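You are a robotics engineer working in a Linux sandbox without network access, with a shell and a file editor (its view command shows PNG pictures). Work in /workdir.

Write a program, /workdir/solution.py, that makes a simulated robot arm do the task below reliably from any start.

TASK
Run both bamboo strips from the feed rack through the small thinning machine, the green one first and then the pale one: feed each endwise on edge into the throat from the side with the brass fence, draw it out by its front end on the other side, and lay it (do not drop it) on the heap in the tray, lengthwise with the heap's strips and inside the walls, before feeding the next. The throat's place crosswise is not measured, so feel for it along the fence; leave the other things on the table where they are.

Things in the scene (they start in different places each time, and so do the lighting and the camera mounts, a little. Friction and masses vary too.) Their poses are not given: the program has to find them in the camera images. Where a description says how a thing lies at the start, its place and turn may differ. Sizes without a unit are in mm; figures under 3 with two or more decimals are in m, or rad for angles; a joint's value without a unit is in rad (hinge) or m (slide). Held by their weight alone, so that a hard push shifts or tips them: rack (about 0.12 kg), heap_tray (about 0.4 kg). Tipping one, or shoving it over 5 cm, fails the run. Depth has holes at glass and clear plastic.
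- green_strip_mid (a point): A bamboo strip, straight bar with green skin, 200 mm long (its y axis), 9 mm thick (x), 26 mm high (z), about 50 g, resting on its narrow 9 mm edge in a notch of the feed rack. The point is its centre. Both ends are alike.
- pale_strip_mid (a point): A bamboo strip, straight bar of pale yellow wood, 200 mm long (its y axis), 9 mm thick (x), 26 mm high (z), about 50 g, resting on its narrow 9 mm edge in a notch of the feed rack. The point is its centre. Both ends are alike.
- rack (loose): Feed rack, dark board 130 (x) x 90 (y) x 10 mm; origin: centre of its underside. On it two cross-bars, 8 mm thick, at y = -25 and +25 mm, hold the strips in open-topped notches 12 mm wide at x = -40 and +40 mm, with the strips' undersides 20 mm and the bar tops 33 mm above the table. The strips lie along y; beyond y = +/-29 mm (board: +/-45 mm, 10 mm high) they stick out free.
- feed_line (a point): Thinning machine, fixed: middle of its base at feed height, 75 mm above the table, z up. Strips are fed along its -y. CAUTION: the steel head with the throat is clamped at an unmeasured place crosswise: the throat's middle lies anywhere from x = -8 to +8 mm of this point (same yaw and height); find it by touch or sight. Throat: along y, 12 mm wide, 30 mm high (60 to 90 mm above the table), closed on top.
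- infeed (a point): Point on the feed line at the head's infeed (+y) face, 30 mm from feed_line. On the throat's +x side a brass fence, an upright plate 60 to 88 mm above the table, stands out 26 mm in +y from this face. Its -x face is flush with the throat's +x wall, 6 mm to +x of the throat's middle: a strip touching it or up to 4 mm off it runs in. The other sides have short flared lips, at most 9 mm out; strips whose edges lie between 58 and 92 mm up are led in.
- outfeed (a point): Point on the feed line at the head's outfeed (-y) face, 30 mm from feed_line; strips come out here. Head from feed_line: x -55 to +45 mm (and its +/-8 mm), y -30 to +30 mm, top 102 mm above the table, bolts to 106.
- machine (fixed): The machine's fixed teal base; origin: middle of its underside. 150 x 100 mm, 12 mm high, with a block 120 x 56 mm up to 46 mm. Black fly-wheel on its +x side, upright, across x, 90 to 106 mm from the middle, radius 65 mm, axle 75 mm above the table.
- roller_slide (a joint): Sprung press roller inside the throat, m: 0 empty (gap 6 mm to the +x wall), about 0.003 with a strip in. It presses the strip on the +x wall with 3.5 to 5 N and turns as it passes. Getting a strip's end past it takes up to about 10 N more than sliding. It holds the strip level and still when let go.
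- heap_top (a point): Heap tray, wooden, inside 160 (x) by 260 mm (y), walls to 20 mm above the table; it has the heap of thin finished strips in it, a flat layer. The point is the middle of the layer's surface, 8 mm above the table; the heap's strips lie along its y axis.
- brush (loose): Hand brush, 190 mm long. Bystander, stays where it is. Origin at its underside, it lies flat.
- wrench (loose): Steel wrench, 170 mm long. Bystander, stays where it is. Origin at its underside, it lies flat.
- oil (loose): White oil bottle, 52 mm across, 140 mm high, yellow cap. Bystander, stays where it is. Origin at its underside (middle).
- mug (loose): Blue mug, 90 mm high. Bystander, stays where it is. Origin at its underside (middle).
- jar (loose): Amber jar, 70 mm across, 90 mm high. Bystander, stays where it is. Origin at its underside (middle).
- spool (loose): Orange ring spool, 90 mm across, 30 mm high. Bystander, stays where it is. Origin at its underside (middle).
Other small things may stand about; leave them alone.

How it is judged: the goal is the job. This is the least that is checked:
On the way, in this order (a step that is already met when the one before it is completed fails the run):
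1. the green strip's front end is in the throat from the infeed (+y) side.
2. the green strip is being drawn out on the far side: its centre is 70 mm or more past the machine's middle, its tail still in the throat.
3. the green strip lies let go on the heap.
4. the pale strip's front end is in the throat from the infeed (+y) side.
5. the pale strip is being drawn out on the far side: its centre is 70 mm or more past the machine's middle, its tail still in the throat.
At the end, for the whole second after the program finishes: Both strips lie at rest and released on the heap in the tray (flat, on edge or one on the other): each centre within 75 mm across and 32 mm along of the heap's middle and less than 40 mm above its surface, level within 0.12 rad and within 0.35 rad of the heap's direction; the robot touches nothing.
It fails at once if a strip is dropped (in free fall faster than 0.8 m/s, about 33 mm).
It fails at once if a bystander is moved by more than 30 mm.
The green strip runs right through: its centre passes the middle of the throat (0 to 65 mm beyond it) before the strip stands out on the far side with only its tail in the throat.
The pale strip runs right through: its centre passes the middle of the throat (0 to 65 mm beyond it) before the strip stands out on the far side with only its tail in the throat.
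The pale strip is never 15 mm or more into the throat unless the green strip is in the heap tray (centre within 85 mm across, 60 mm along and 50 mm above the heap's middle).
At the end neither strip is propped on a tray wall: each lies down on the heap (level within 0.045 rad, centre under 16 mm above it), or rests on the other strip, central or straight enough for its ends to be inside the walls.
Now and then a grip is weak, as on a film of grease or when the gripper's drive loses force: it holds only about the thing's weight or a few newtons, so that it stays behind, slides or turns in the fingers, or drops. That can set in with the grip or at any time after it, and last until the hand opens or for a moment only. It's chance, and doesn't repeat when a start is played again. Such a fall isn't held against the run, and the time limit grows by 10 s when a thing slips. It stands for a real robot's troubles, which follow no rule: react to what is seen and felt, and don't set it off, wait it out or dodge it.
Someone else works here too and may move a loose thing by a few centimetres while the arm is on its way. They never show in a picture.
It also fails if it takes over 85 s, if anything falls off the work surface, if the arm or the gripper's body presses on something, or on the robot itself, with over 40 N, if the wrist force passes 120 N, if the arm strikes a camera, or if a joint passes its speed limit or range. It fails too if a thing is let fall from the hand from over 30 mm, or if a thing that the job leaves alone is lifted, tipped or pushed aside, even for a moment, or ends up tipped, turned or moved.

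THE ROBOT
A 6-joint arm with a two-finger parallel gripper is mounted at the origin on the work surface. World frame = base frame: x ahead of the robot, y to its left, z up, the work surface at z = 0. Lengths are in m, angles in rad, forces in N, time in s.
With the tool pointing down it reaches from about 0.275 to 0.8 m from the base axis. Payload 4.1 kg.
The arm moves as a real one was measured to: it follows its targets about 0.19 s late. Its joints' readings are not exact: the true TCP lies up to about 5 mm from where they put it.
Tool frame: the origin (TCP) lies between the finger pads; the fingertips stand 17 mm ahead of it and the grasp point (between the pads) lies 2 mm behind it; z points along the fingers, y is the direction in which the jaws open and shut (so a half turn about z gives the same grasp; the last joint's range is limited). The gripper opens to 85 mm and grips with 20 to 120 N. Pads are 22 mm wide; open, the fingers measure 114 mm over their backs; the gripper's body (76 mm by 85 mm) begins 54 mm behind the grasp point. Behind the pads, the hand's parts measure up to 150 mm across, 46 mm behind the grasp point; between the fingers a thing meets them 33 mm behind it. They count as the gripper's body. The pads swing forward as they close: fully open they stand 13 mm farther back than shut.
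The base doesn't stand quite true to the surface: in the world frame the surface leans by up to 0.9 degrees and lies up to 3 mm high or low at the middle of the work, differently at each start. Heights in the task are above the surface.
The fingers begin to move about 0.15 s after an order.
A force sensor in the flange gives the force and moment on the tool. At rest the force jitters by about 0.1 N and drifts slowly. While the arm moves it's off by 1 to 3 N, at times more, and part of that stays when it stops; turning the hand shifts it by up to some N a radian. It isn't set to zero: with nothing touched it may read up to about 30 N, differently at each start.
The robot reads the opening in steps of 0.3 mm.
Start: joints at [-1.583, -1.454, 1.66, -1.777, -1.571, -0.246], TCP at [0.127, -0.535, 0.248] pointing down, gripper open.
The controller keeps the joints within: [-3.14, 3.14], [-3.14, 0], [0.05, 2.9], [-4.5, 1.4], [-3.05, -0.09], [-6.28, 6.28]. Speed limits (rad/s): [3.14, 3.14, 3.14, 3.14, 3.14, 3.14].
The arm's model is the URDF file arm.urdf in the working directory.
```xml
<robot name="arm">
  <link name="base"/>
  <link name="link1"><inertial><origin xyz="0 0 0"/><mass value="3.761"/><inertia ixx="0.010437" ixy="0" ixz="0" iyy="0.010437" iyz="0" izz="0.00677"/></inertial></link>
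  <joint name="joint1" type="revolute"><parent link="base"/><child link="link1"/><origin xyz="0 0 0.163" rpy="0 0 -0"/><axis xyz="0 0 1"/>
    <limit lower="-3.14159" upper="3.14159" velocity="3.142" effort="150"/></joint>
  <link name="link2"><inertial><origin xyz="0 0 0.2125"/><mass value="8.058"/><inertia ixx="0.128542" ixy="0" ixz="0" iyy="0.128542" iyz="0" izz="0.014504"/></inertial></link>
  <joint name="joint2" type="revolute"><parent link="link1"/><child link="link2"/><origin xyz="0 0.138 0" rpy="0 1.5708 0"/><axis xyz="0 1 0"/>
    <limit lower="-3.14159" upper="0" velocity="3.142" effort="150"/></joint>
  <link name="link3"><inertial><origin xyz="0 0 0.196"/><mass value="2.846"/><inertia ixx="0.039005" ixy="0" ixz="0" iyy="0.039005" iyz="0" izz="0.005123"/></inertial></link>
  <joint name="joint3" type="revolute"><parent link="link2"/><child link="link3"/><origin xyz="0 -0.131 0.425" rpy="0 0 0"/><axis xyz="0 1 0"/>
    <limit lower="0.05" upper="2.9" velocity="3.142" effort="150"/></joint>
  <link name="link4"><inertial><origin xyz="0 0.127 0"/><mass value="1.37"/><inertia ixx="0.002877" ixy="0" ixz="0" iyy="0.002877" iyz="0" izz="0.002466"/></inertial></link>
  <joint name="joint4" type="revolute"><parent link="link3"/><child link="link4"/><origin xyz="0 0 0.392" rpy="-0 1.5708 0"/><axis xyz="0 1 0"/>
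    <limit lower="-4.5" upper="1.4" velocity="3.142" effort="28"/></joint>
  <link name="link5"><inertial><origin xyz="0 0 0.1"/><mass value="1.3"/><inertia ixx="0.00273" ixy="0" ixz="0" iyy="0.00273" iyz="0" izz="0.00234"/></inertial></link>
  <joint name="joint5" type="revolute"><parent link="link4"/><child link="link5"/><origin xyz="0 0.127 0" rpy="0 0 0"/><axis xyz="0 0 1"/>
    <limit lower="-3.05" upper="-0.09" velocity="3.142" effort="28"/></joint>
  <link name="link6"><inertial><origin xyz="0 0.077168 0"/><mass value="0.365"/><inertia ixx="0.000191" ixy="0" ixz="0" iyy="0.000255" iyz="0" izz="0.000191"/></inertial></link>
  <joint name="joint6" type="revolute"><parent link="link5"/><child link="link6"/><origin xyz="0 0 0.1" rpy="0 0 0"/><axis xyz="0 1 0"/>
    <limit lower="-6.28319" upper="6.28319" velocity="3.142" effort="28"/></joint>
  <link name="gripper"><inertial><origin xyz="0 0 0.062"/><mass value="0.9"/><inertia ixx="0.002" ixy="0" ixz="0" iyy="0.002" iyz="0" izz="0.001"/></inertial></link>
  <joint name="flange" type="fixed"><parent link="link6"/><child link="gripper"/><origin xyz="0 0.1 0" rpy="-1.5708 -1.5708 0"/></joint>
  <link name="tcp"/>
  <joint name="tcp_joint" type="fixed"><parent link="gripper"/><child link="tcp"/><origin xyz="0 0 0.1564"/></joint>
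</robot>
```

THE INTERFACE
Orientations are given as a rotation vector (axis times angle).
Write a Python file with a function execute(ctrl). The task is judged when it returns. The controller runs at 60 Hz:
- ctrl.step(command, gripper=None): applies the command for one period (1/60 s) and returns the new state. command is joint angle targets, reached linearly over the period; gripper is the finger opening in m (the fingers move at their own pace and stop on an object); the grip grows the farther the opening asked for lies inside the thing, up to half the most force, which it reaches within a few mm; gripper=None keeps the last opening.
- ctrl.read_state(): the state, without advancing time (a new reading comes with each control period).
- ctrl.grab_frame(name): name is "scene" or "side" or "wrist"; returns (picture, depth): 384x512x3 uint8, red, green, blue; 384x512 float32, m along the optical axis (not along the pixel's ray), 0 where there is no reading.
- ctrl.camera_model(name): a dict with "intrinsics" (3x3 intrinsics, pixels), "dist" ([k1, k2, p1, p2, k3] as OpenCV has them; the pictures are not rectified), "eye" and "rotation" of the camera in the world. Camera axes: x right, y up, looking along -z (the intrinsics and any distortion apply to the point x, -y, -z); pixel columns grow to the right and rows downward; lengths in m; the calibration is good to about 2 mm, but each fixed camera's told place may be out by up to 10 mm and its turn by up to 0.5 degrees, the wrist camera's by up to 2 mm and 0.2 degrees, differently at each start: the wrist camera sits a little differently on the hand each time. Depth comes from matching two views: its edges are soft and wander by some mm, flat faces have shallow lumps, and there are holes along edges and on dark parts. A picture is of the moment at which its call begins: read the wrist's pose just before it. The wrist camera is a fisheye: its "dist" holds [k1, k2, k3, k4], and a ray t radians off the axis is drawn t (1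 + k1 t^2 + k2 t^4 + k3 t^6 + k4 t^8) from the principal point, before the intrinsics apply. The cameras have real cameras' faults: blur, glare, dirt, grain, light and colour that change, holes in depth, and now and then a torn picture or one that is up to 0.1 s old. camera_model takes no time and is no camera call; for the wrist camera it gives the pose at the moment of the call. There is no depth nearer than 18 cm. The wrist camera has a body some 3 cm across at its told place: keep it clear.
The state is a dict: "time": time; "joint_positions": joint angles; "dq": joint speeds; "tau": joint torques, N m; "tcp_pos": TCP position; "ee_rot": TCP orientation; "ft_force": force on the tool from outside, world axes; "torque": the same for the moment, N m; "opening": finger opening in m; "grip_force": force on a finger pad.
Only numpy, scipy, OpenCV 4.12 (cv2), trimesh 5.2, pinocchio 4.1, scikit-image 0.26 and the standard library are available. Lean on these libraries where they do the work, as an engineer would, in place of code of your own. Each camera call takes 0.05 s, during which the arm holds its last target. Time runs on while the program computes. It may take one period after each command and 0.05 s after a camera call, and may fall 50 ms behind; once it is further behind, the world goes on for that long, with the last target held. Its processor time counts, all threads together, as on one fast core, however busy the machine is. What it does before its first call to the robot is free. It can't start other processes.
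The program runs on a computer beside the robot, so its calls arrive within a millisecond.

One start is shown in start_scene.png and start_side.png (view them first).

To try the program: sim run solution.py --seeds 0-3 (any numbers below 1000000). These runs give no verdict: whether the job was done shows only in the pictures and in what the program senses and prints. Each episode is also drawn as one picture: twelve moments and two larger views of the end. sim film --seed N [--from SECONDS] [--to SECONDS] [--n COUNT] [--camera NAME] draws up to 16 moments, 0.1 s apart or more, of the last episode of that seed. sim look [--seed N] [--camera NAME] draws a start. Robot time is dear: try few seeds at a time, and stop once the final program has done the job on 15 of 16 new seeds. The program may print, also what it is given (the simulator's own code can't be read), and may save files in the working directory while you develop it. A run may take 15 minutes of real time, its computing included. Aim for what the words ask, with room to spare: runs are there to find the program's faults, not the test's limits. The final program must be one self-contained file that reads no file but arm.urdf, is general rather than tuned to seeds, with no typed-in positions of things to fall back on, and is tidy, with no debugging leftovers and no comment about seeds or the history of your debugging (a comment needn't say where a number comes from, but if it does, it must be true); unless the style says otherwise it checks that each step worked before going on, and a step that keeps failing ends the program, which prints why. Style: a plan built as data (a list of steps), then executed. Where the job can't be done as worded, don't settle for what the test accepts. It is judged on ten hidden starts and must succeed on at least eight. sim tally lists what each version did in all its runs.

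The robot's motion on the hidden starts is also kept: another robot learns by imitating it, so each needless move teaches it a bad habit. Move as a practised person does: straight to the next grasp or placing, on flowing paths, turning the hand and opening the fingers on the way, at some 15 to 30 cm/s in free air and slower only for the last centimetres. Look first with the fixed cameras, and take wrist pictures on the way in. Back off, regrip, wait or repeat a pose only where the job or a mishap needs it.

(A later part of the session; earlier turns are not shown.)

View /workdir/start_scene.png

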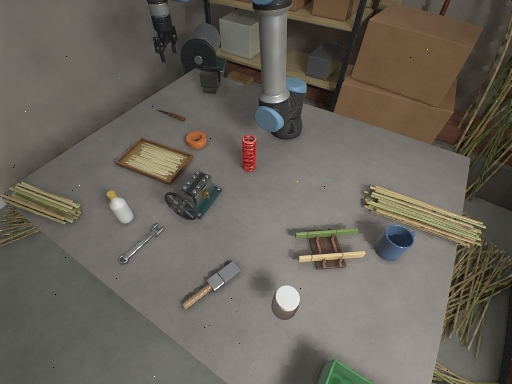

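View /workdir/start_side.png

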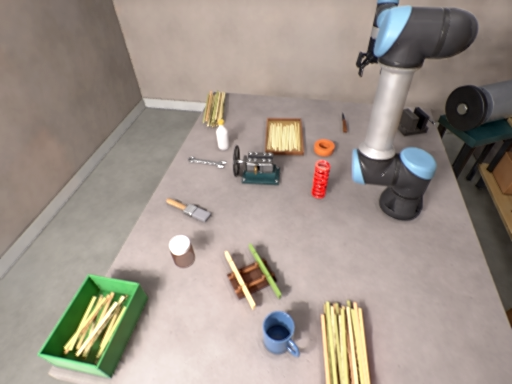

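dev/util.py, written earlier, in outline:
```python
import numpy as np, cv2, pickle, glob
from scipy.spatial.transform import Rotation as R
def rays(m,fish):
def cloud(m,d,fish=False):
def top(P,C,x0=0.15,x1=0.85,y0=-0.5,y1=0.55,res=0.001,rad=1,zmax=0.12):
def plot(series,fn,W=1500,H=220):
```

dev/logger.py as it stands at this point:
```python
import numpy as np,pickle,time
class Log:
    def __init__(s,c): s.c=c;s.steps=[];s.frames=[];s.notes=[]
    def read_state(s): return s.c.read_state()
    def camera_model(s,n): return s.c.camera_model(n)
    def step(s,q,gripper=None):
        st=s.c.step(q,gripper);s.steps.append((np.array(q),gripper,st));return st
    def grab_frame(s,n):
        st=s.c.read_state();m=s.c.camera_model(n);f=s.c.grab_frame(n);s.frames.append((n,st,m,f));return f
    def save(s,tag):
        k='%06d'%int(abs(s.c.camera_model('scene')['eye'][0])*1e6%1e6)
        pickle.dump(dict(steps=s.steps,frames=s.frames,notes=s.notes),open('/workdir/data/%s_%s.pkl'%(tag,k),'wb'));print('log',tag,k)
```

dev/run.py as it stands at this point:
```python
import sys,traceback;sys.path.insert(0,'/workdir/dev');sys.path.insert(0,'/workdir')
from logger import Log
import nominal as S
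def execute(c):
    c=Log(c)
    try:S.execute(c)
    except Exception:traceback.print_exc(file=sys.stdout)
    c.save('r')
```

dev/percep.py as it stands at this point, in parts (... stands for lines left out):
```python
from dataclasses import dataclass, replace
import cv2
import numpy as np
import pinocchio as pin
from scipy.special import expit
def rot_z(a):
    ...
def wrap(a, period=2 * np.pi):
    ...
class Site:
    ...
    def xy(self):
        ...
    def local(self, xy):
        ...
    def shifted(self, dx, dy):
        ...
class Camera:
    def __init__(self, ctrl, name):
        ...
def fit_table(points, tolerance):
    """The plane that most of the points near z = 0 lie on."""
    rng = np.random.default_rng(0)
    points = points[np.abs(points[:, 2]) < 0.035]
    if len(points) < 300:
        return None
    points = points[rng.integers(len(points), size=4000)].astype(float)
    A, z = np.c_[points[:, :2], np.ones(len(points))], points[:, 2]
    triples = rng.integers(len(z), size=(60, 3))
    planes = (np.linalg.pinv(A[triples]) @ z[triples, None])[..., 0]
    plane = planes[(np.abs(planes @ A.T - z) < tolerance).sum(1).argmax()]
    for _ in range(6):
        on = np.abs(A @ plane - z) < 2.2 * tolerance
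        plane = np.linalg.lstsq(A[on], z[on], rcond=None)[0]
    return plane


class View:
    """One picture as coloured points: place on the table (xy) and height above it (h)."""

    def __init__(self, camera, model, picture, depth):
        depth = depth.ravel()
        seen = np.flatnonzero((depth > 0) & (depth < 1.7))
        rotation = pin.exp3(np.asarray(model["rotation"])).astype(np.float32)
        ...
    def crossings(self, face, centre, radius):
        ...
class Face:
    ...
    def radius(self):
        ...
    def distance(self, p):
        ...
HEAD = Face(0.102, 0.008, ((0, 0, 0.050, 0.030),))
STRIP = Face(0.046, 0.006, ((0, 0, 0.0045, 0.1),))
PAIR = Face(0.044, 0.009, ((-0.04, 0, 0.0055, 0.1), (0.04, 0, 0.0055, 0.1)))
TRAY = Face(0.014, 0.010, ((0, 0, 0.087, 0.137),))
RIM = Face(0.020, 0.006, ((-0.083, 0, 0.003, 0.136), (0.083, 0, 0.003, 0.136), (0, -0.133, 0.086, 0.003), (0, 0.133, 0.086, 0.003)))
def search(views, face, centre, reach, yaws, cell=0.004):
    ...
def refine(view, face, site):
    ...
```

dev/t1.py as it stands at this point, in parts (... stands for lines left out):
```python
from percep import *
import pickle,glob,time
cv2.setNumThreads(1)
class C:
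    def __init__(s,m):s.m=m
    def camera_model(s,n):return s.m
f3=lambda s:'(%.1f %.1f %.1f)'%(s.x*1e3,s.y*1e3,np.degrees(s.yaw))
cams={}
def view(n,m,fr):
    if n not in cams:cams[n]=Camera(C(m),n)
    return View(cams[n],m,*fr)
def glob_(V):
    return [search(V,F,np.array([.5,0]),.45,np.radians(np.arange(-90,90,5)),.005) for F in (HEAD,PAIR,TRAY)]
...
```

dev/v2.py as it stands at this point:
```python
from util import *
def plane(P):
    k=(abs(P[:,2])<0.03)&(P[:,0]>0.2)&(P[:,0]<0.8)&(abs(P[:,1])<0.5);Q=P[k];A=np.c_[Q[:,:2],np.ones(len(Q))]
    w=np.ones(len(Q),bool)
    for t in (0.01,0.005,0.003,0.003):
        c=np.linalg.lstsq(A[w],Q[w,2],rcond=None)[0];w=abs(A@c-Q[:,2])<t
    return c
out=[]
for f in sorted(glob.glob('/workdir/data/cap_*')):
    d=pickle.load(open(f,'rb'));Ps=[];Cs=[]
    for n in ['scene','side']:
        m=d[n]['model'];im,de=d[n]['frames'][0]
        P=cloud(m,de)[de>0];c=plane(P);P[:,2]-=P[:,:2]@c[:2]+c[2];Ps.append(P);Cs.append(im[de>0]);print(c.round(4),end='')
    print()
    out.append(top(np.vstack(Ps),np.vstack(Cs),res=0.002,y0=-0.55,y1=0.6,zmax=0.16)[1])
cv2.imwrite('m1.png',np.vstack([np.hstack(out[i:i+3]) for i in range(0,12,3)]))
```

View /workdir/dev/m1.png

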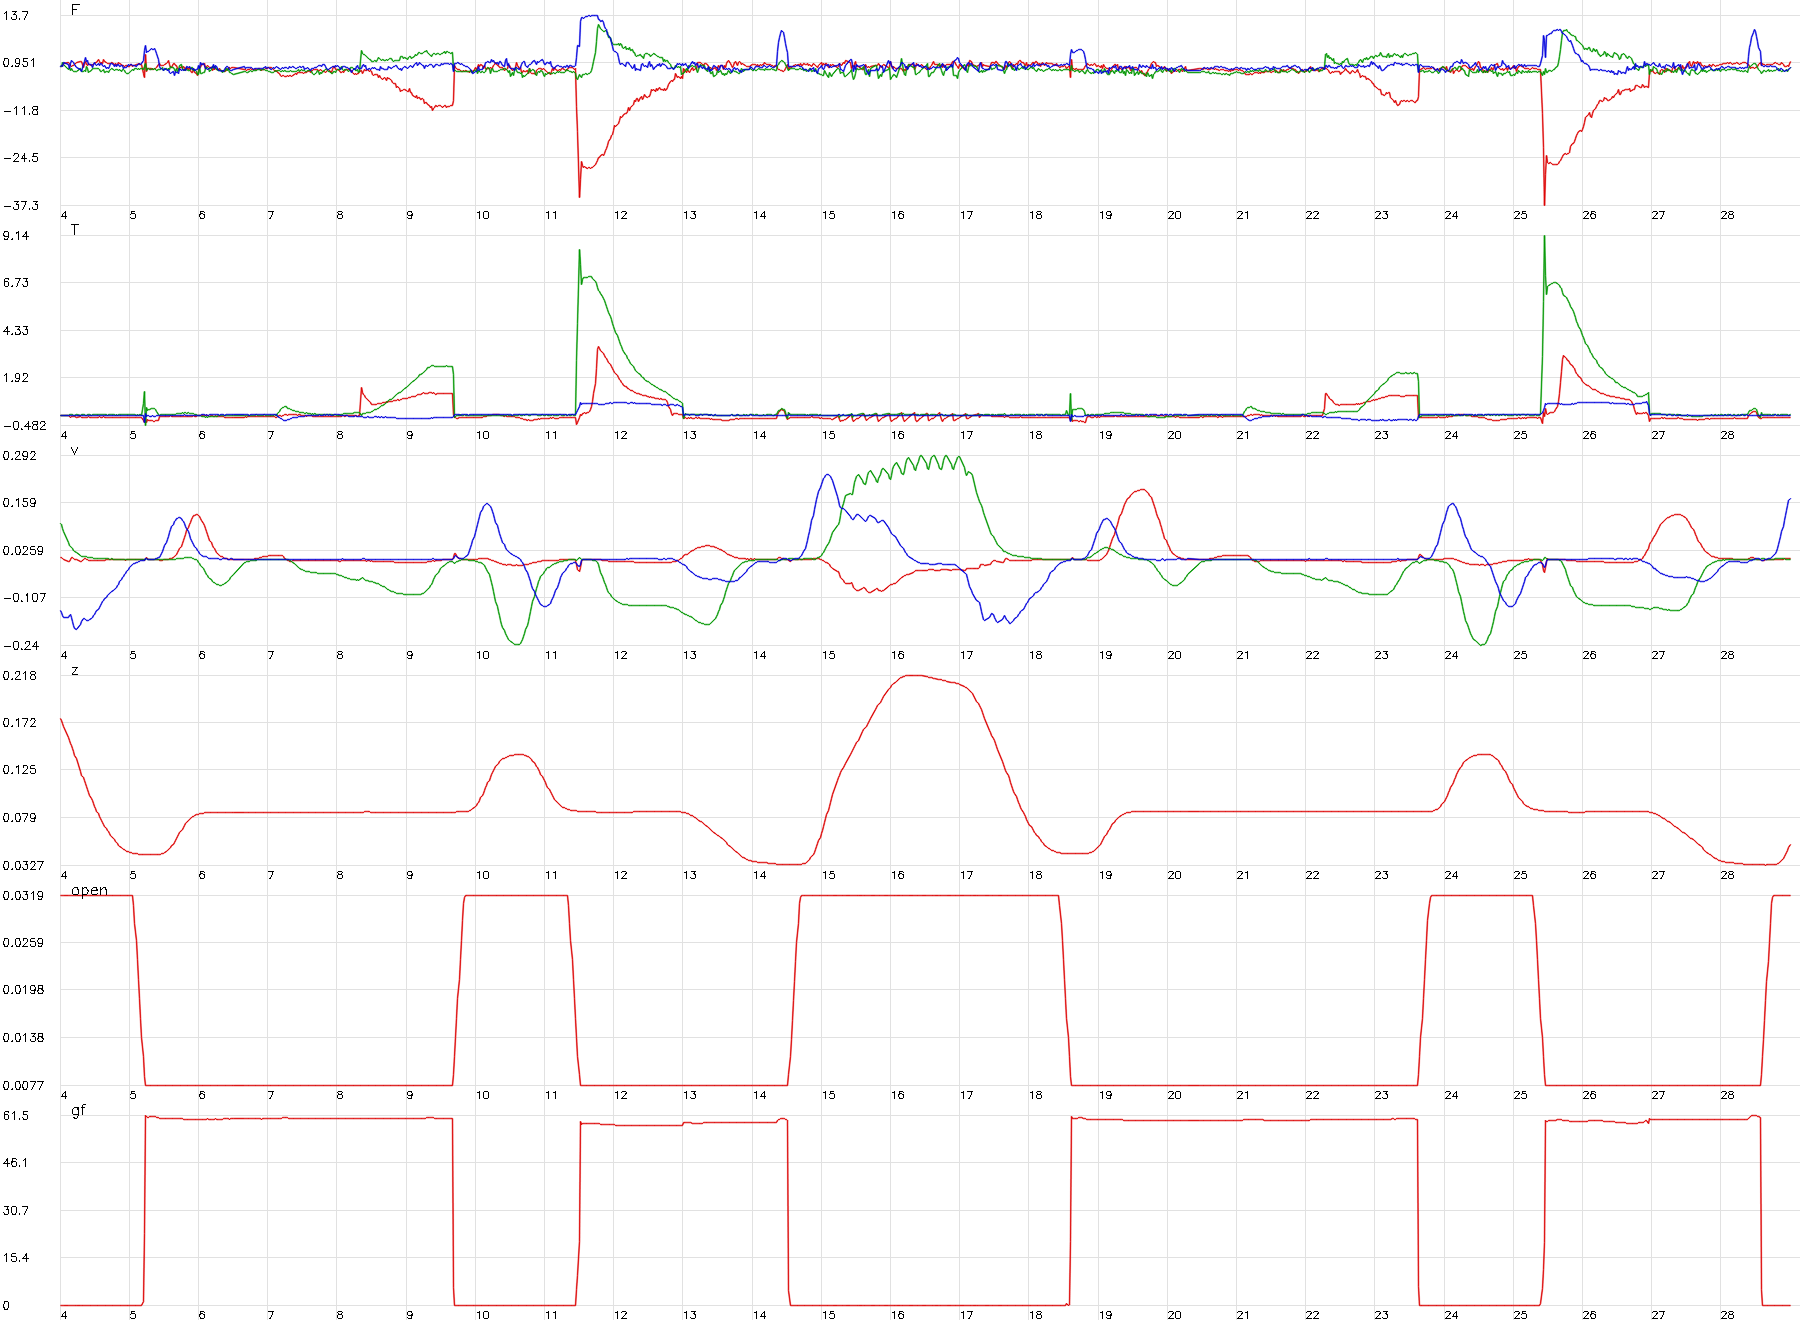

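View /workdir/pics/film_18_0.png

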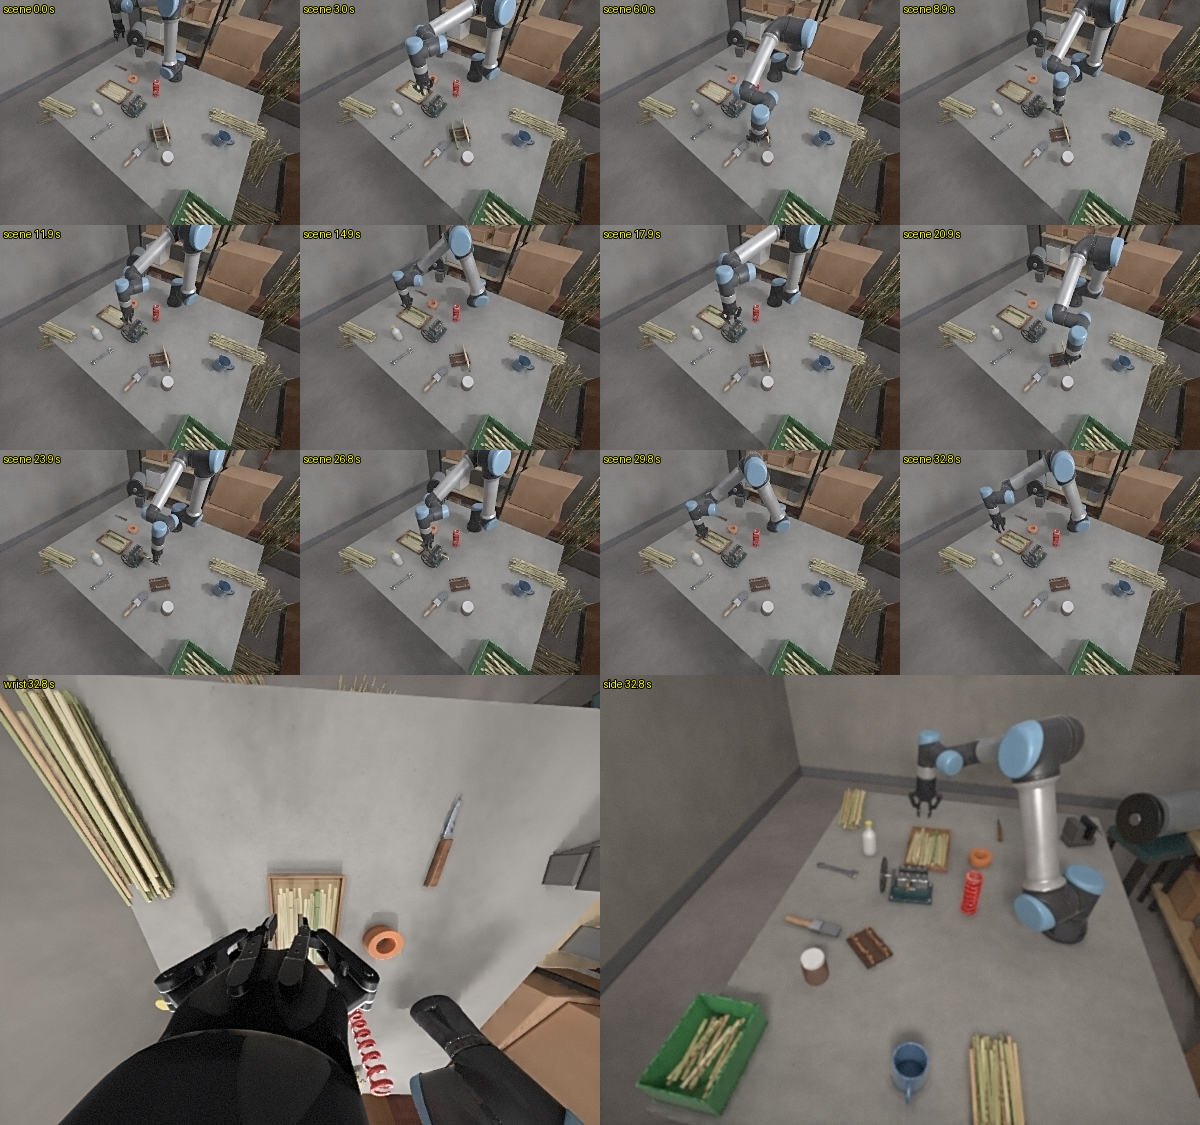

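```bash
cd /workdir/dev; cat > v5.py <<'E'
from util import *
from t1 import view
from percep import *
for k,t0,yaw in(('933248',6.75,-4.2),('919740',7.6,5.5)):
    d=pickle.load(open('/workdir/data/r_%s.pkl'%k,'rb'))
    S=[s[2] for s in d['steps'] if t0<=s[2]['time']<=t0+1.0];Rz=rot_z(np.radians(yaw))
    for s in S[::3]:print(round(s['time'],2),((s['tcp_pos']-S[0]['tcp_pos'])@Rz*1e3).round(2),((s['ft_force']-S[0]['ft_force'])@Rz).round(1),((s['torque']-S[0]['torque'])@Rz).round(3))
out=[];o2=[]
for k in('933248','919740'):
    d=pickle.load(open('/workdir/data/r_%s.pkl'%k,'rb'));F=d['frames']
    for i,f in enumerate(F):
        if f[0]=='scene' and 3<f[1]['time']<25:
            row=[]
            for n,st,m,(im,de) in F[i:i+2]:
                P=cloud(m,de)[de>0];C=im[de>0];Rt=R.from_rotvec(st['ee_rot']).as_matrix();L=(P-st['tcp_pos'])@Rt;kk=abs(L[:,1])<.03
                a,b=top(L[kk][:,[2,0,1]],C[kk],x0=-.1,x1=.1,y0=-.08,y1=.25,res=.0006,rad=2);row.append(a[:333,:549])
            row.append(cv2.resize(F[i+2][3][0][60:260,130:330,::-1],(333,333)));row.append(cv2.resize(cv2.applyColorMap(np.clip(F[i+2][3][1][60:260,130:330]*800,0,255).astype(np.uint8),cv2.COLORMAP_TURBO),(333,333)));out.append(np.hstack(row))
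cv2.imwrite('m1.png',np.vstack(out))
E
python v5.py
```

View /workdir/dev/m1.png

```text
6.75 [0. 0. 0.] [0. 0. 0.] [0. 0. 0.]
6.8 [ 0.01 -0.18 -0.  ] [-0.2  0.1 -0.4] [-0.008  0.035 -0.02 ]
6.85 [ 0.08 -0.28 -0.  ] [-0.2  0.2 -0.1] [ 0.013  0.034 -0.018]
6.9 [ 0.29 -0.33  0.  ] [-0.2  0.  -0.2] [-0.013  0.032 -0.015]
6.95 [ 0.63 -0.37  0.  ] [-0.3  0.2 -0. ] [-0.003  0.045 -0.006]
7.0 [ 1.06 -0.39 -0.  ] [ 0.1 -0.   0. ] [-0.018  0.03  -0.01 ]
7.05 [ 1.55 -0.41 -0.01] [ 0.4 -0.4 -0.5] [-0.008  0.017  0.002]
7.1 [ 2.08 -0.42 -0.01] [-0.3 -0.4 -0.1] [-0.001  0.044 -0.013]
7.15 [ 2.64 -0.42 -0.01] [-0.9 -0.   0.1] [ 0.005  0.14  -0.093]
7.2 [ 3.16 -0.42 -0.05] [-2.  -0.4 -0.2] [-0.001  0.354 -0.219]
7.25 [ 3.57 -0.42 -0.09] [-2.2 -0.2  0. ] [ 0.059  0.452 -0.308]
7.3 [ 3.49 -0.46 -0.12] [-2.  -0.4 -0.3] [ 0.05   0.383 -0.254]
7.35 [ 3.25 -0.67 -0.13] [-1.9 -0.4 -0. ] [ 0.077  0.314 -0.201]
7.4 [ 3.05 -1.21 -0.13] [-1.2 -0.3 -0. ] [ 0.07   0.249 -0.146]
7.45 [ 2.91 -2.17 -0.11] [-1.1  0.1  0.1] [ 0.067  0.209 -0.12 ]
7.5 [ 2.79 -3.49 -0.11] [-1.1  0.   0.4] [ 0.055  0.158 -0.085]
7.55 [ 2.71 -5.06 -0.09] [-1.  -0.4 -0.2] [ 0.028  0.115 -0.077]
7.6 [ 2.64 -6.79 -0.06] [-0.5  0.1 -0.4] [ 0.025  0.118 -0.066]
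7.65 [ 2.58 -8.63 -0.06] [-0.3 -0.7 -0.1] [ 0.005  0.102 -0.048]
7.7 [  2.52 -10.53  -0.04] [-0.3 -0.4  0.1] [ 0.005  0.084 -0.038]
7.75 [  2.48 -12.48  -0.03] [-0.3 -1.   0.8] [ 0.006  0.054 -0.018]
7.6 [0. 0. 0.] [0. 0. 0.] [0. 0. 0.]
7.65 [-0.02 -0.34 -0.  ] [-0.1 -0.1  0.1] [ 0.013  0.018 -0.012]
7.7 [-0.03 -0.54 -0.  ] [-0.   0.1  0. ] [ 0.005 -0.    -0.008]
7.75 [-0.   -0.67 -0.  ] [-0.1  0.3 -0.1] [0.011 0.021 0.001]
7.8 [ 0.15 -0.73 -0.01] [ 0.2  0.4 -0. ] [ 0.006  0.038 -0.02 ]
7.85 [ 0.45 -0.79  0.  ] [0.1 0.1 0.1] [ 0.008  0.014 -0.007]
7.9 [ 0.85 -0.81  0.01] [-0.1  0.4  0.3] [ 0.023  0.01  -0.006]
7.95 [ 1.32 -0.82  0.01] [-0.2  0.1  0.2] [-0.003  0.03  -0.015]
8.0 [ 1.85 -0.82  0.02] [-0.6 -0.1  0.2] [-0.     0.031  0.009]
8.05 [ 2.38 -0.82  0.01] [-0.8  0.3  0. ] [ 0.026  0.179 -0.108]
8.1 [ 2.88 -0.81 -0.02] [-1.4  0.4  0.6] [ 0.041  0.402 -0.232]
8.15 [ 3.11 -0.83 -0.06] [-1.9  0.3  0.5] [ 0.049  0.477 -0.266]
8.2 [ 2.97 -0.97 -0.09] [-1.5  0.1  0.3] [ 0.067  0.356 -0.194]
8.25 [ 2.75 -1.23 -0.09] [-1.4 -0.1  0.5] [ 0.06   0.284 -0.148]
8.3 [ 2.57 -1.89 -0.09] [-0.9 -0.   0.4] [ 0.051  0.216 -0.108]
8.35 [ 2.44 -2.98 -0.07] [-1.5 -0.6  0.9] [ 0.039  0.155 -0.082]
8.4 [ 2.35 -4.38 -0.06] [-1.1 -0.1  0.6] [ 0.033  0.131 -0.059]
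8.45 [ 2.27 -6.01 -0.06] [-1.1  0.1  0.6] [ 0.038  0.088 -0.047]
8.5 [ 2.2  -7.78 -0.06] [-0.2  0.2  0.2] [ 0.017  0.062 -0.045]
8.55 [ 2.15 -9.64 -0.05] [-0.5 -0.  -0. ] [ 0.024  0.044 -0.033]
8.6 [  2.1  -11.56  -0.05] [-0.3 -0.6 -0.2] [ 0.001  0.036 -0.023]
```

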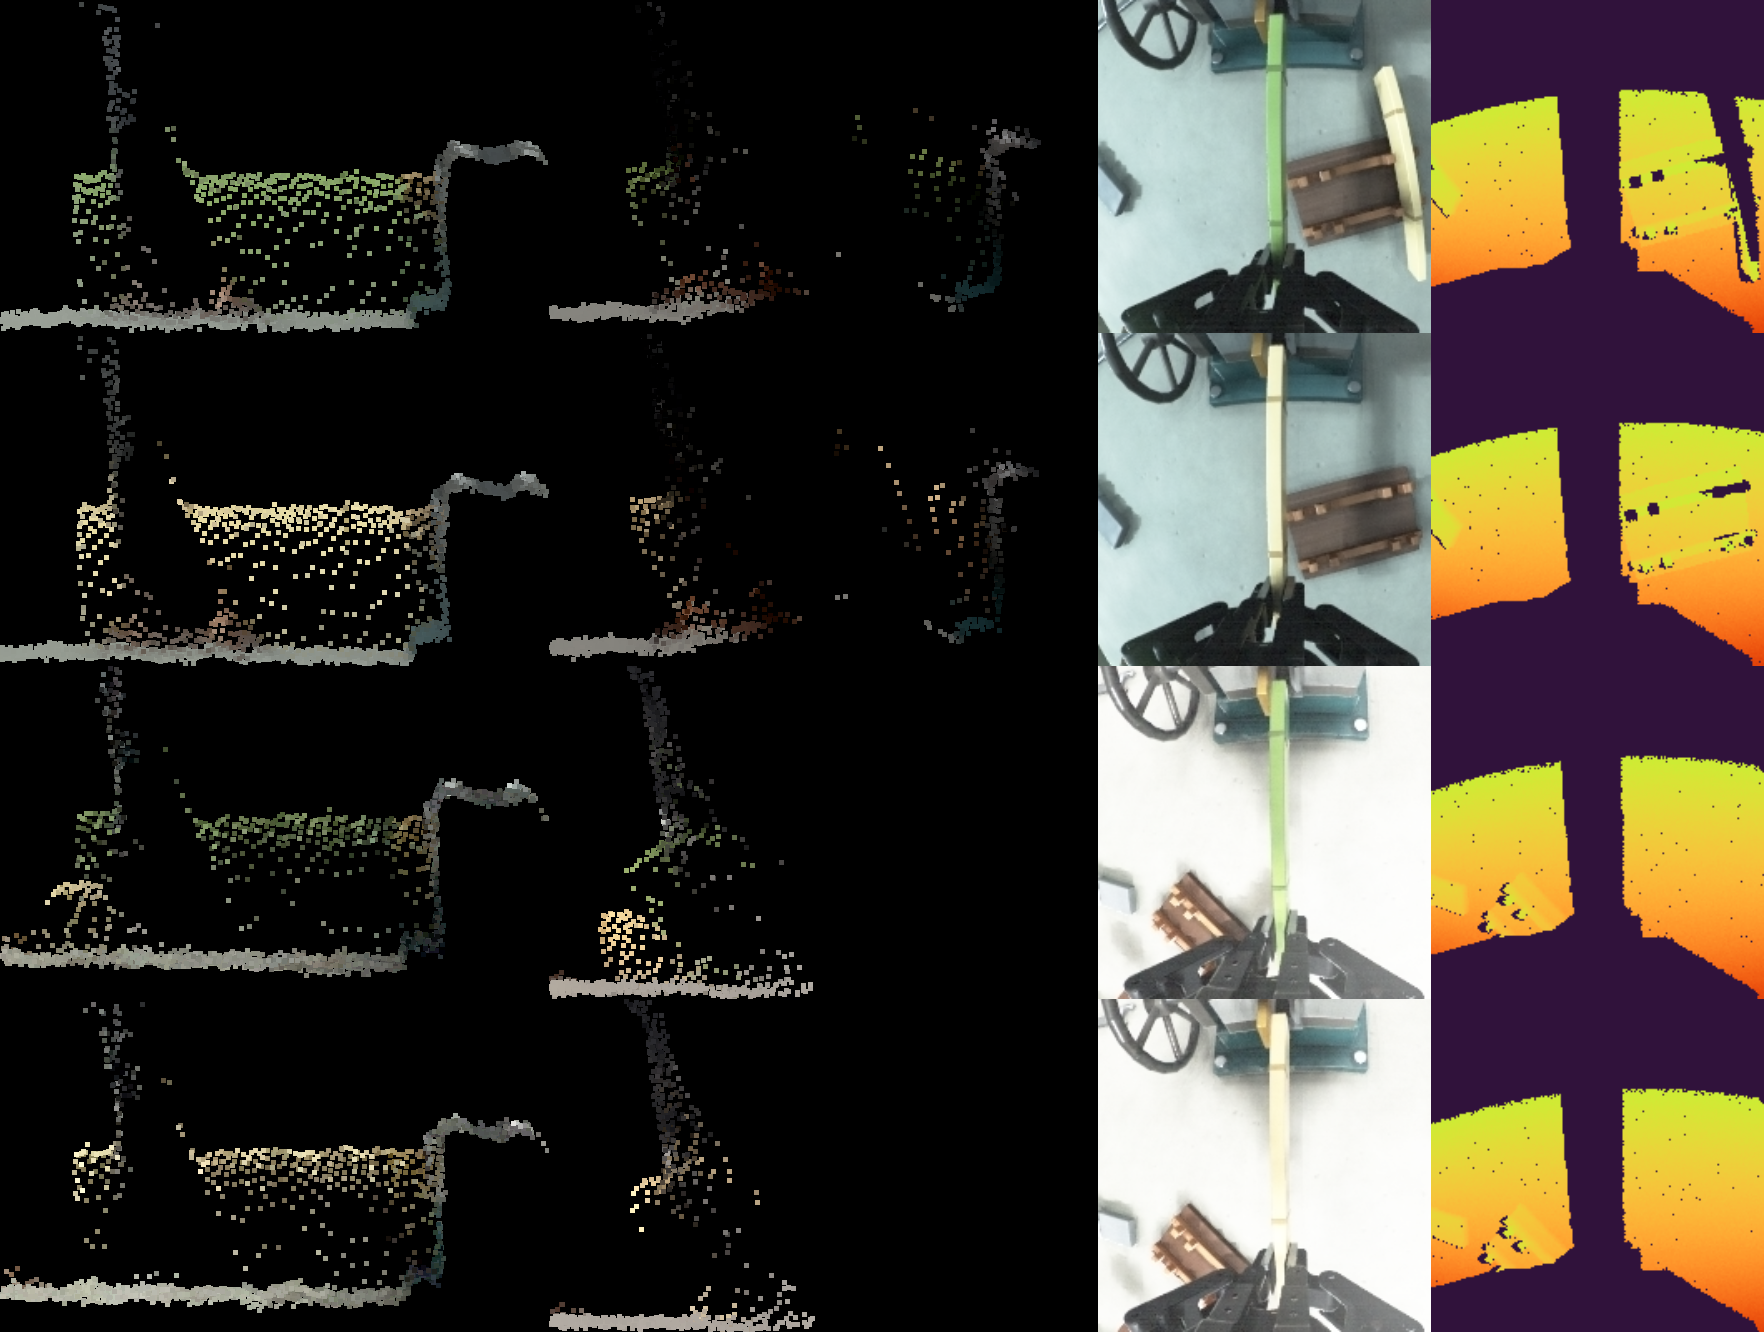

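```bash
cd /workdir; cat > solution.py <<'E'
"""Runs two bamboo strips through the thinning machine and lays them on the heap.

The job is a list of steps (make_plan) that execute() works off. Every step checks its result and
raises Mishap if it is wrong; recover() then finds the strip and gives the steps that are left for it.

A strip's frame has x across it, y towards its tail and z up. Lengths are in m.
"""
from collections import Counter, deque, namedtuple
from dataclasses import dataclass, field, replace
from pathlib import Path

import cv2
import numpy as np
import pinocchio as pin
from scipy import ndimage
from scipy.special import expit

PERIOD = 1 / 60

HALF_LENGTH, HALF_HEIGHT, HALF_THICKNESS = 0.100, 0.013, 0.0045
RACK_HEIGHT, FEED_HEIGHT, HEAP_HEIGHT = 0.033, 0.075, 0.008
NOTCH_X = 0.040
THROAT_X = 0.005            # the throat's middle, from the middle of the head
FENCE_Y = 0.047             # a strip's front end here is beside the fence and short of the lips
STANDOFF_Y = 0.080          # a strip's front end here is clear of the fence and the fly-wheel
INFEED_HAND_Y = 0.074       # the nearest the hand comes to the machine on either side
OUTFEED_HAND_Y = -0.060
LEAST_STICK_OUT = 0.014     # of the front end beyond the hand that takes it
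TAIL_GRIP = 0.062           # from the strip's centre: one push is then enough
FINGERTIP = 0.017
LOOK_HEIGHT = 0.215         # from here the wrist camera has depth on the machine's head
LANE_X = 0.030              # where the strips are laid, to either side of the heap's middle
MOST_FAILURES = 3

TOOL_DOWN = np.array([[0.0, -1, 0], [-1, 0, 0], [0, 0, -1]])


class Mishap(Exception):
    """A step did not work."""


class GiveUp(Exception):
    """The job cannot go on."""


# ---------------------------------------------------------------- geometry

def rot_z(angle):
    c, s = np.cos(angle), np.sin(angle)
    return np.array([[c, -s, 0], [s, c, 0], [0, 0, 1]])


def wrap(angle, period=2 * np.pi):
    return (angle + period / 2) % period - period / 2


def offset(x=0.0, y=0.0, z=0.0, pitch=0.0):
    return pin.SE3(pin.exp3(np.array([pitch, 0.0, 0.0])), np.array([x, y, z], float))


def raised(pose, dz):
    return offset(z=dz) * pose


def local(pose, points):
    return (points - pose.translation) @ pose.rotation


def box_distance(points, boxes):
    """Distance, negative inside, to the nearest of the boxes (centre, half sizes)."""
    return np.min([(np.abs(points - centre) - half).max(-1) for centre, half in boxes], axis=0)


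@dataclass(frozen=True)
class Site:
    """A place on the table, and the table's plane there (z = a x + b y + c)."""
    x: float
    y: float
    yaw: float
    plane: np.ndarray

    @property
    def xy(self):
        return np.array([self.x, self.y])

    def local(self, xy):
        return (xy - self.xy) @ rot_z(self.yaw)[:2, :2]

    def shifted(self, dx, dy, turn=0.0):
        x, y = self.xy + rot_z(self.yaw)[:2, :2] @ [dx, dy]
        return Site(x, y, self.yaw + turn, self.plane)

    def facing(self, yaw):
        """The same site, turned by half a turn if that brings it nearer to yaw."""
        return replace(self, yaw=yaw + wrap(self.yaw - yaw, np.pi))

    def frame(self, dx=0.0, dy=0.0, height=0.0, pitch=0.0):
        a, b, c = self.plane
        rotation = pin.exp3(np.array([b, -a, 0.0])) @ rot_z(self.yaw)
        origin = np.array([self.x, self.y, a * self.x + b * self.y + c])
        return pin.SE3(rotation, origin) * offset(dx, dy, height, pitch)

    def under(self, pose):
        """The site beneath a strip's pose."""
        x, y, _ = self.frame().actInv(pose).translation
        along = pose.rotation[:, 1]
        return replace(self.shifted(x, y), yaw=np.arctan2(-along[0], along[1]))


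# Solid parts, as boxes. The hand's are in the tool frame, the machine's about the throat's middle.
HAND = (((0, 0, -0.002), (0.013, 0.031, 0.019)), ((0, 0, -0.030), (0.018, 0.048, 0.012)),
        ((0, 0, -0.060), (0.020, 0.068, 0.020)), ((0, 0, -0.160), (0.040, 0.044, 0.105)),
        ((0.071, 0.018, -0.125), (0.020, 0.020, 0.020)))
BAR = (((0, 0, 0), (HALF_THICKNESS, HALF_LENGTH, HALF_HEIGHT)),)
MACHINE = (((0, 0, 0.006), (0.083, 0.050, 0.008)), ((0.015, 0, 0.053), (0.083, 0.031, 0.053)),
           ((0.098, 0, 0.075), (0.016, 0.065, 0.065)), ((-0.002, 0.035, 0.075), (0.015, 0.005, 0.022)),
           ((0.010, 0.043, 0.074), (0.004, 0.013, 0.014)))
RACK = (((0, 0, 0.005), (0.065, 0.045, 0.005)), ((0, 0.025, 0.017), (0.065, 0.004, 0.016)),
        ((0, -0.025, 0.017), (0.065, 0.004, 0.016)))
TRAY = (((0, 0, 0.004), (0.087, 0.137, 0.004)),
        ((-0.083, 0, 0.01), (0.004, 0.137, 0.01)), ((0.083, 0, 0.01), (0.004, 0.137, 0.01)),
        ((0, -0.133, 0.01), (0.087, 0.004, 0.01)), ((0, 0.133, 0.01), (0.087, 0.004, 0.01)))


# ---------------------------------------------------------------- seeing

class Camera:
    def __init__(self, ctrl, name):
        self.ctrl, self.name, self.on_wrist = ctrl, name, name == "wrist"
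        model = ctrl.camera_model(name)
        K, dist = model["intrinsics"], model["dist"]
        u, v = np.meshgrid((np.arange(512) - K[0, 2]) / K[0, 0], (np.arange(384) - K[1, 2]) / K[1, 1])
        if self.on_wrist:
            angles = np.linspace(0, 1.4, 300)
            radius = np.hypot(u, v) + 1e-9
            scale = np.tan(np.interp(radius, angles * np.polyval([*dist[::-1], 1], angles ** 2), angles)) / radius
            x, y = u * scale, v * scale
        else:
            x, y = cv2.undistortPoints(np.dstack([u, v]).reshape(-1, 1, 2), np.eye(3), dist).reshape(-1, 2).T
        self.rays = np.stack([x.ravel(), -y.ravel(), -np.ones(x.size)], 1).astype(np.float32)
        self.eye = model["eye"]
        self.correction = np.zeros(2)   # brings a fixed camera's points onto the wrist camera's

    def look(self):
        for _ in range(4):
            model = self.ctrl.camera_model(self.name)
            points, colours = self.cloud(model, *self.ctrl.grab_frame(self.name))
            plane = fit_table(points, 0.001 if self.on_wrist else 0.0025)
            if plane is not None:
                return View(self, plane, points, colours, model["eye"])
        raise Mishap(f"the {self.name} camera does not see the table")

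    def cloud(self, model, picture, depth):
        depth = depth.ravel()
        seen = np.flatnonzero((depth > 0) & (depth < 1.7))
        eye = np.asarray(model["eye"], np.float32)
        rotation = pin.exp3(np.asarray(model["rotation"])).astype(np.float32)
        points = (self.rays[seen] * depth[seen, None]) @ rotation.T + eye
        if self.on_wrist:
            keep = np.hypot(points[:, 0] - eye[0], points[:, 1] - eye[1]) < 0.4
        else:
            reach = np.hypot(points[:, 0], points[:, 1])
            keep = (points[:, 0] > 0.15) & (reach > 0.22) & (reach < 0.9)
        return points[keep], picture.reshape(-1, 3)[seen[keep]]


def fit_table(points, tolerance):
    """The plane that most of the points near z = 0 lie on."""
    points = points[np.abs(points[:, 2]) < 0.035]
    if len(points) < 300:
        return None
    rng = np.random.default_rng(0)
    points = points[rng.integers(len(points), size=4000)].astype(float)
    A, z = np.c_[points[:, :2], np.ones(len(points))], points[:, 2]
    triples = rng.integers(len(z), size=(60, 3))
    planes = (np.linalg.pinv(A[triples]) @ z[triples, None])[..., 0]
    plane = planes[(np.abs(planes @ A.T - z) < tolerance).sum(1).argmax()]
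    for _ in range(6):
        on = np.abs(A @ plane - z) < 2.2 * tolerance
        plane = np.linalg.lstsq(A[on], z[on], rcond=None)[0]
    return plane


class View:
    """One picture as coloured points: place on the table (xy) and height above it (h)."""

    def __init__(self, camera, plane, points, colours, eye):
        a, b, c = plane
        points = np.vstack([points, eye])
        h = points[:, 2] - a * points[:, 0] - b * points[:, 1] - c
        xy = points[:, :2] + h[:, None] * [a, b] + camera.correction
        self.xy, self.h, self.eye, self.eye_h = xy[:-1], h[:-1], xy[-1], h[-1]
        self.plane, self.colours = plane, colours
        self.blur = 0.001 if camera.on_wrist else 0.002

    def standing(self, plane, above):
        """The points higher than above, in the world, with the table on the given plane."""
        keep = self.h > above
        xy, h = self.xy[keep], self.h[keep]
        return np.c_[xy - h[:, None] * plane[:2], xy @ plane[:2] + plane[2] + h]

    def crossings(self, face, centre, radius):
        """Where the rays cross a face's level, and whether they end there (True) or pass on."""
        near = np.flatnonzero((np.abs(self.xy[:, 0] - centre[0]) < radius)
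                              & (np.abs(self.xy[:, 1] - centre[1]) < radius))
        xy = self.xy[near]
        below = face.height + (xy - centre) @ face.slope - self.h[near]
        xy, below = xy[below > -face.tolerance], below[below > -face.tolerance]
        eye_above = self.eye_h - face.height - (self.eye - centre) @ face.slope
        return self.eye + (xy - self.eye) * (eye_above / (eye_above + below))[:, None], below < face.tolerance


@dataclass(frozen=True)
class Face:
    """A thing's top face, made of rectangles (centre, half sizes)."""
    height: float
    tolerance: float
    rectangles: tuple
    slope: tuple = (0.0, 0.0)

    @property
    def radius(self):
        return max(np.hypot(*(np.abs(centre) + half)) for centre, half in self.rectangles)

    def distance(self, xy):
        return np.min([np.maximum(np.abs(xy[..., 0] - x) - width, np.abs(xy[..., 1] - y) - length)
                       for (x, y), (width, length) in self.rectangles], axis=0)


HEAD_TOP = Face(0.102, 0.008, (((0, 0), (0.050, 0.030)),))
TRAY_TOP = Face(0.014, 0.010, (((0, 0), (0.087, 0.137)),))
PAIR_TOP = Face(0.044, 0.009, tuple(((x, 0), (0.0055, HALF_LENGTH)) for x in (-NOTCH_X, NOTCH_X)))
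STRIP_TOP = Face(RACK_HEIGHT + HALF_HEIGHT, 0.006, (((0, 0), (HALF_THICKNESS, HALF_LENGTH)),))
STRIP_SIDE = Face(2 * HALF_THICKNESS, 0.004, (((0, 0), (HALF_HEIGHT, HALF_LENGTH)),))


def search(views, face, centre, reach, yaws, cell=0.004):
    """Matches a face's outline within reach of centre: the best site and its score (at most 1)."""
    half = int((face.radius + 0.015) / cell)
    size = half + int(reach / cell)
    n = 2 * size + 1
    ends, rays = np.zeros(n * n), np.zeros(n * n)
    for view in views:
        xy, on = view.crossings(face, centre, size * cell + 0.05)
        ij = np.rint((xy - centre) / cell).astype(int) + size
        inside = ((ij >= 0) & (ij < n)).all(1)
        index = ij[inside] @ [n, 1]
        ends += np.bincount(index, on[inside], n * n)
        rays += np.bincount(index, minlength=n * n)
    evidence = ((2 * ends - rays) / np.maximum(rays, 1)).reshape(n, n).astype(np.float32)
    grid = (np.stack(np.indices((2 * half + 1,) * 2), -1) - half) * cell
    found = []
    for yaw in yaws:
        distance = face.distance(grid @ rot_z(yaw)[:2, :2])
        on, around = distance < 0.001, (distance > 0.004) & (distance < 0.015)
        template = (on / on.sum() - around / around.sum()).astype(np.float32) / 2
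        _, score, _, (j, i) = cv2.minMaxLoc(cv2.matchTemplate(evidence, template, cv2.TM_CCORR))
        found.append((Site(*(centre + (np.array([i, j]) + half - size) * cell), yaw, views[0].plane), score))
    return max(found, key=lambda match: match[1])


def refine(view, face, site):
    """Fits a face's outline between the rays that end on it and those that pass it."""
    xy, on = view.crossings(face, site.xy, face.radius + 0.08)
    near = np.abs(face.distance(site.local(xy))) < 0.012
    xy, on = xy[near], on[near]
    site, swell, lever = replace(site, plane=view.plane), 0.0, 0.1
    for soft in view.blur * np.array([3, 2, 2, 1, 1, 1]):
        p = site.local(xy)
        distance = face.distance(p)
        gx, gy = [(face.distance(p + e) - distance) / 1e-5 for e in np.eye(2) * 1e-5]
        cover = expit((swell - distance) / soft)
        J = np.c_[gx, gy, (gy * p[:, 0] - gx * p[:, 1]) / lever, np.ones(len(p))] * (cover * (1 - cover))[:, None]
        step = soft * np.linalg.solve(J.T @ J + np.diag([0.02, 0.02, 0.02, 1]), J.T @ (on - cover))
        site = site.shifted(step[0], step[1], step[2] / lever)
        swell = np.clip(swell + step[3], -0.002, 0.002)
    return site


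def spot(view, face, near, reach, least_score, turns=(-0.08, 0, 0.08)):
    """The site of a face close to where it is expected, or None."""
    site, score = search([view], face, near.xy, reach, near.yaw + np.array(turns))
    return refine(view, face, site) if score > least_score else None


class Track:
    """A thing's site from its last sightings: one stale picture is outvoted, a real move is followed."""

    def __init__(self, site):
        self.site, self.sightings = site, []

    def add(self, site):
        if site is None:
            return
        seen = self.sightings = self.sightings[-4:] + [site]
        if len(seen) > 2 and np.linalg.norm(site.xy - seen[-2].xy) < 0.004 and self.is_off(site, 0.008):
            seen = self.sightings = seen[-2:]
        x, y, yaw = np.median([[s.x, s.y, s.yaw] for s in seen], axis=0)
        a, b, z = np.median([[*s.plane[:2], s.plane @ [x, y, 1]] for s in seen], axis=0)
        self.site = Site(x, y, yaw, np.array([a, b, z - a * x - b * y]))

    def is_off(self, site, distance):
        return np.linalg.norm(site.xy - self.site.xy) > distance or abs(site.yaw - self.site.yaw) * HALF_LENGTH > distance


def greenness(view, site):
    on = (STRIP_TOP.distance(site.local(view.xy)) < 0.004) & (view.h > RACK_HEIGHT)
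    red, green, _ = view.colours[on].sum(0) + 1.0
    return (green - red) / (green + red)


def fit_held(points, grip_y):
    """How a strip has slid and turned between the fingers, from points in its expected frame.

    Returns its pose in that frame, or None if too little of it shows. The strip is the line, through
    the fingers, with points just below it and none just above.
    """
    along, up = points[:, 1] - grip_y, points[:, 2] - HALF_HEIGHT
    keep = (np.abs(points[:, 0]) < 0.010) & (np.abs(along) > 0.017) & (np.hypot(along, up) < 0.21)
    along, up = along[keep], up[keep]
    best = 4, None, None
    for pitch in sorted(np.radians(np.arange(-40, 41, 1.5)), key=abs):
        u, v = along * np.cos(pitch) + up * np.sin(pitch), up * np.cos(pitch) - along * np.sin(pitch)
        filled = np.histogram2d(u, v, (42, 30), ((-0.21, 0.21), (-0.034, 0.026)))[0] > 0
        bands = ndimage.maximum_filter1d(filled, 5, axis=1).sum(0).astype(int)
        scores = bands[2:-6] - bands[8:]
        if scores.max() > best[0]:
            best = scores.max(), pitch, -0.024 + 0.002 * scores.argmax()
    if best[1] is None:
        return None
    _, pitch, top = best
    u, v = along * np.cos(pitch) + up * np.sin(pitch), up * np.cos(pitch) - along * np.sin(pitch)
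    on = (v > top - 0.010) & (v < top + 0.006)
    u, v = u[on], v[on]
    bins = np.floor(u / 0.01).astype(int)
    crest = np.array([[u[bins == b].mean(), v[bins == b].max()] for b in np.unique(bins)])
    i, j = np.triu_indices(len(crest), 2)
    slope = np.median((crest[j, 1] - crest[i, 1]) / (crest[j, 0] - crest[i, 0]))
    top = np.median(crest[:, 1] - slope * crest[:, 0]) - 0.001
    u = np.sort(u)
    u = u[1:-1][u[2:] - u[:-2] < 0.008]
    if len(u) == 0:
        return None
    centre = u[-1] - HALF_LENGTH if u[-1] > 0 else u[0] + HALF_LENGTH
    return offset(0, grip_y, HALF_HEIGHT, pitch + slope) * offset(0, centre, top - HALF_HEIGHT)


def narrow_ridges(view, centre, reach=0.2, cell=0.003):
    """Points (x, y, h) on top of whatever is no wider than a strip and stands above its surroundings."""
    n = int(2 * reach / cell)
    ij = np.floor((view.xy - centre + reach) / cell).astype(int)
    inside = ((ij >= 0) & (ij < n)).all(1)
    heights = np.full((n, n), -1.0)
    np.maximum.at(heights, tuple(ij[inside].T), view.h[inside])
    seen = heights > -1
    gap, nearest = ndimage.distance_transform_edt(~seen, return_indices=True)
    heights = np.where(gap < 1.5, heights[tuple(nearest)], 0)
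    ridge = seen & (ndimage.white_tophat(heights, size=(13, 13)) > 0.005) & (heights > 0.006)
    return np.c_[(np.argwhere(ridge) + 0.5) * cell + centre - reach, heights[ridge]]


def longest_bar(points):
    """The straight line that the points cover most of a strip's length of: middle and direction, or None."""
    if len(points) < 20:
        return None
    rng = np.random.default_rng(0)
    a, b = points[rng.integers(len(points), size=(2, 1500))]
    length = np.linalg.norm(b - a, axis=1)
    usable = np.flatnonzero((length > 0.06) & (length < 0.2) & (np.abs(b - a)[:, 2] < 0.6 * length))[:250]
    best, inliers = 0, None
    for k in usable:
        direction = (b[k] - a[k]) / length[k]
        u = (points - (a[k] + b[k]) / 2) @ direction
        miss = points - (a[k] + b[k]) / 2 - u[:, None] * direction
        on = (np.hypot(miss[:, 0], miss[:, 1]) < 0.006) & (np.abs(miss[:, 2]) < 0.003) & (np.abs(u) < 0.16)
        score = np.minimum(np.bincount(((u[on] + 0.16) / 0.01).astype(int)), 4).sum() / 4
        if score > max(best, 8):
            best, inliers = score, points[on]
    if inliers is None:
        return None
    middle = inliers.mean(0)
    return middle, np.linalg.svd(inliers - middle, full_matrices=False)[2][0]


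# ---------------------------------------------------------------- moving

Stroke = namedtuple("Stroke", "start duration ramp delta")


def ramped(t, ramp):
    """Way covered at unit speed after a smooth start."""
    if t <= 0:
        return 0.0
    return t / 2 - ramp / (2 * np.pi) * np.sin(np.pi * t / ramp) if t < ramp else t - ramp / 2


class Arm:
    """Moves the hand by overlapping straight strokes, so that corners are rounded and the goal can
    be corrected on the way. A hand's coordinates are x, y, z, tilt about x and y, and yaw."""

    def __init__(self, ctrl, model):
        self.ctrl, self.model, self.data = ctrl, model, model.createData()
        self.tcp = model.getFrameId("tcp")
        self.state = ctrl.read_state()
        self.joints = np.array(self.state["joint_positions"])
        self.goal = self.coordinates(self.pose, 0.0)
        self.strokes, self.turnover = [], 0.0
        self.jaws, self.least_opening = None, None
        self.readings = deque([np.r_[self.state["ft_force"], self.state["torque"]]], 8)
        self.zero = self.readings[0]

    @property
    def now(self):
        return self.state["time"]

    @property
    def pose(self):
        return pin.SE3(pin.exp3(np.array(self.state["ee_rot"])), np.array(self.state["tcp_pos"]))

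    @property
    def goal_pose(self):
        return self.pose_of(self.goal)

    @staticmethod
    def pose_of(p):
        return pin.SE3(pin.exp3(np.array([p[3], p[4], 0.0])) @ rot_z(p[5]) @ TOOL_DOWN, p[:3].copy())

    @staticmethod
    def coordinates(pose, near_yaw):
        up = -pose.rotation[:, 2]
        tilt = np.array([-up[1], up[0], 0.0]) / np.sinc(np.arccos(np.clip(up[2], -1, 1)) / np.pi)
        turn = pin.exp3(-tilt) @ pose.rotation @ TOOL_DOWN.T
        return np.r_[pose.translation, tilt[:2], near_yaw + wrap(np.arctan2(turn[1, 0], turn[0, 0]) - near_yaw)]

    def target(self, t):
        p = self.goal.copy()
        for start, duration, ramp, delta in self.strokes:
            p -= delta * (1 - (ramped(t - start, ramp) - ramped(t - start - duration, ramp)) / duration)
        return p

    def move(self, pose, speed=0.25, ramp=0.3, early=0.0):
        """Adds a stroke that gathers speed while the one before it slows down."""
        goal = self.coordinates(pose, self.goal[5])
        delta = goal - self.goal
        duration = max(np.linalg.norm(delta[:3]) / speed, np.linalg.norm(delta[3:]) / 1.1, 1e-3)
        start = max(self.now, self.turnover - ramp / 2 - early)
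        self.strokes.append(Stroke(start, duration, ramp, delta))
        self.goal, self.turnover = goal, start + duration + ramp / 2

    def correct(self, pose, time=0.4):
        """Shifts the goal, and with it the way there."""
        goal = self.coordinates(pose, self.goal[5])
        if np.abs(goal - self.goal).max() > 1e-6:
            self.strokes.append(Stroke(self.now, time / 2, time / 2, goal - self.goal))
            self.goal = goal

    def halt(self):
        """Takes the target back to where the lagging hand is."""
        self.goal, self.strokes, self.turnover = self.target(self.now), [], 0.0
        self.correct(self.pose, 0.06)

    def step(self):
        self.state = self.ctrl.read_state()
        target = self.pose_of(self.target(self.now + PERIOD))
        joints = self.joints
        for _ in range(3):
            J = pin.computeFrameJacobian(self.model, self.data, joints, self.tcp, pin.LOCAL)
            pin.framesForwardKinematics(self.model, self.data, joints)
            error = pin.log6(self.data.oMf[self.tcp].actInv(target)).vector
            joints = joints + np.linalg.solve(J.T @ J + 1e-5 * np.eye(6), J.T @ error)
        self.joints = np.clip(joints, self.model.lowerPositionLimit + 0.02, self.model.upperPositionLimit - 0.02)
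        self.state = self.ctrl.step(self.joints, self.jaws)
        self.strokes = [s for s in self.strokes if s.start + s.duration + s.ramp > self.now]
        self.readings.append(np.r_[self.state["ft_force"], self.state["torque"]])

    def run(self, watch=None, settle=0.0, most_force=12.0):
        """Plays the strokes and settle seconds more. Returns True as soon as watch() does."""
        self.state = self.ctrl.read_state()
        end = self.now + settle
        while self.strokes or self.now < end:
            self.step()
            if self.strokes:
                end = self.now + settle
            if np.linalg.norm(self.wrench[:3]) > most_force:
                raise Mishap("the hand met an unexpected force")
            if self.least_opening is not None and not self.has_grip:
                raise Mishap("the grip has failed")
            if watch and watch():
                return True
        return False

    def slowing(self):
        """Whether the last stroke is about to slow down, so that the next should be added now."""
        return self.now > self.turnover - 0.3

    def tare(self):
        self.zero = np.mean(self.readings, axis=0)

    @property
    def wrench(self):
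        return np.mean(list(self.readings)[-2:], axis=0) - self.zero

    @property
    def has_grip(self):
        return self.state["opening"] > self.least_opening and self.state["grip_force"] > 10

    def close(self, width, watch=None):
        self.jaws, self.least_opening = 0.0, None

        def closed():
            if watch:
                watch()
            return self.state["grip_force"] > 30 or self.state["opening"] < 0.002

        self.run(closed, settle=0.7, most_force=60)
        if abs(self.state["opening"] - width) > 0.005:
            raise Mishap("the fingers did not close on the strip")
        self.least_opening = width - 0.005

    def open(self, opening):
        self.jaws, self.least_opening = opening, None
        loose = min(self.state["opening"] + 0.003, opening - 0.001)
        self.run(lambda: self.state["opening"] > loose, settle=0.6, most_force=np.inf)


# ---------------------------------------------------------------- what is known of the scene

@dataclass
class Strip:
    name: str
    notch: float                # its notch's x on the rack
    pose: pin.SE3               # where it was last at rest
    flat: bool = False
    grip: pin.SE3 = None        # the hand in its frame, while it is held
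    in_throat: bool = False
    thinned: bool = False
    in_rack: bool = True

    @property
    def width(self):
        return 2 * (HALF_HEIGHT if self.flat else HALF_THICKNESS)

    @property
    def half_height(self):
        return HALF_THICKNESS if self.flat else HALF_HEIGHT

    @property
    def opening(self):
        return self.width + 0.023

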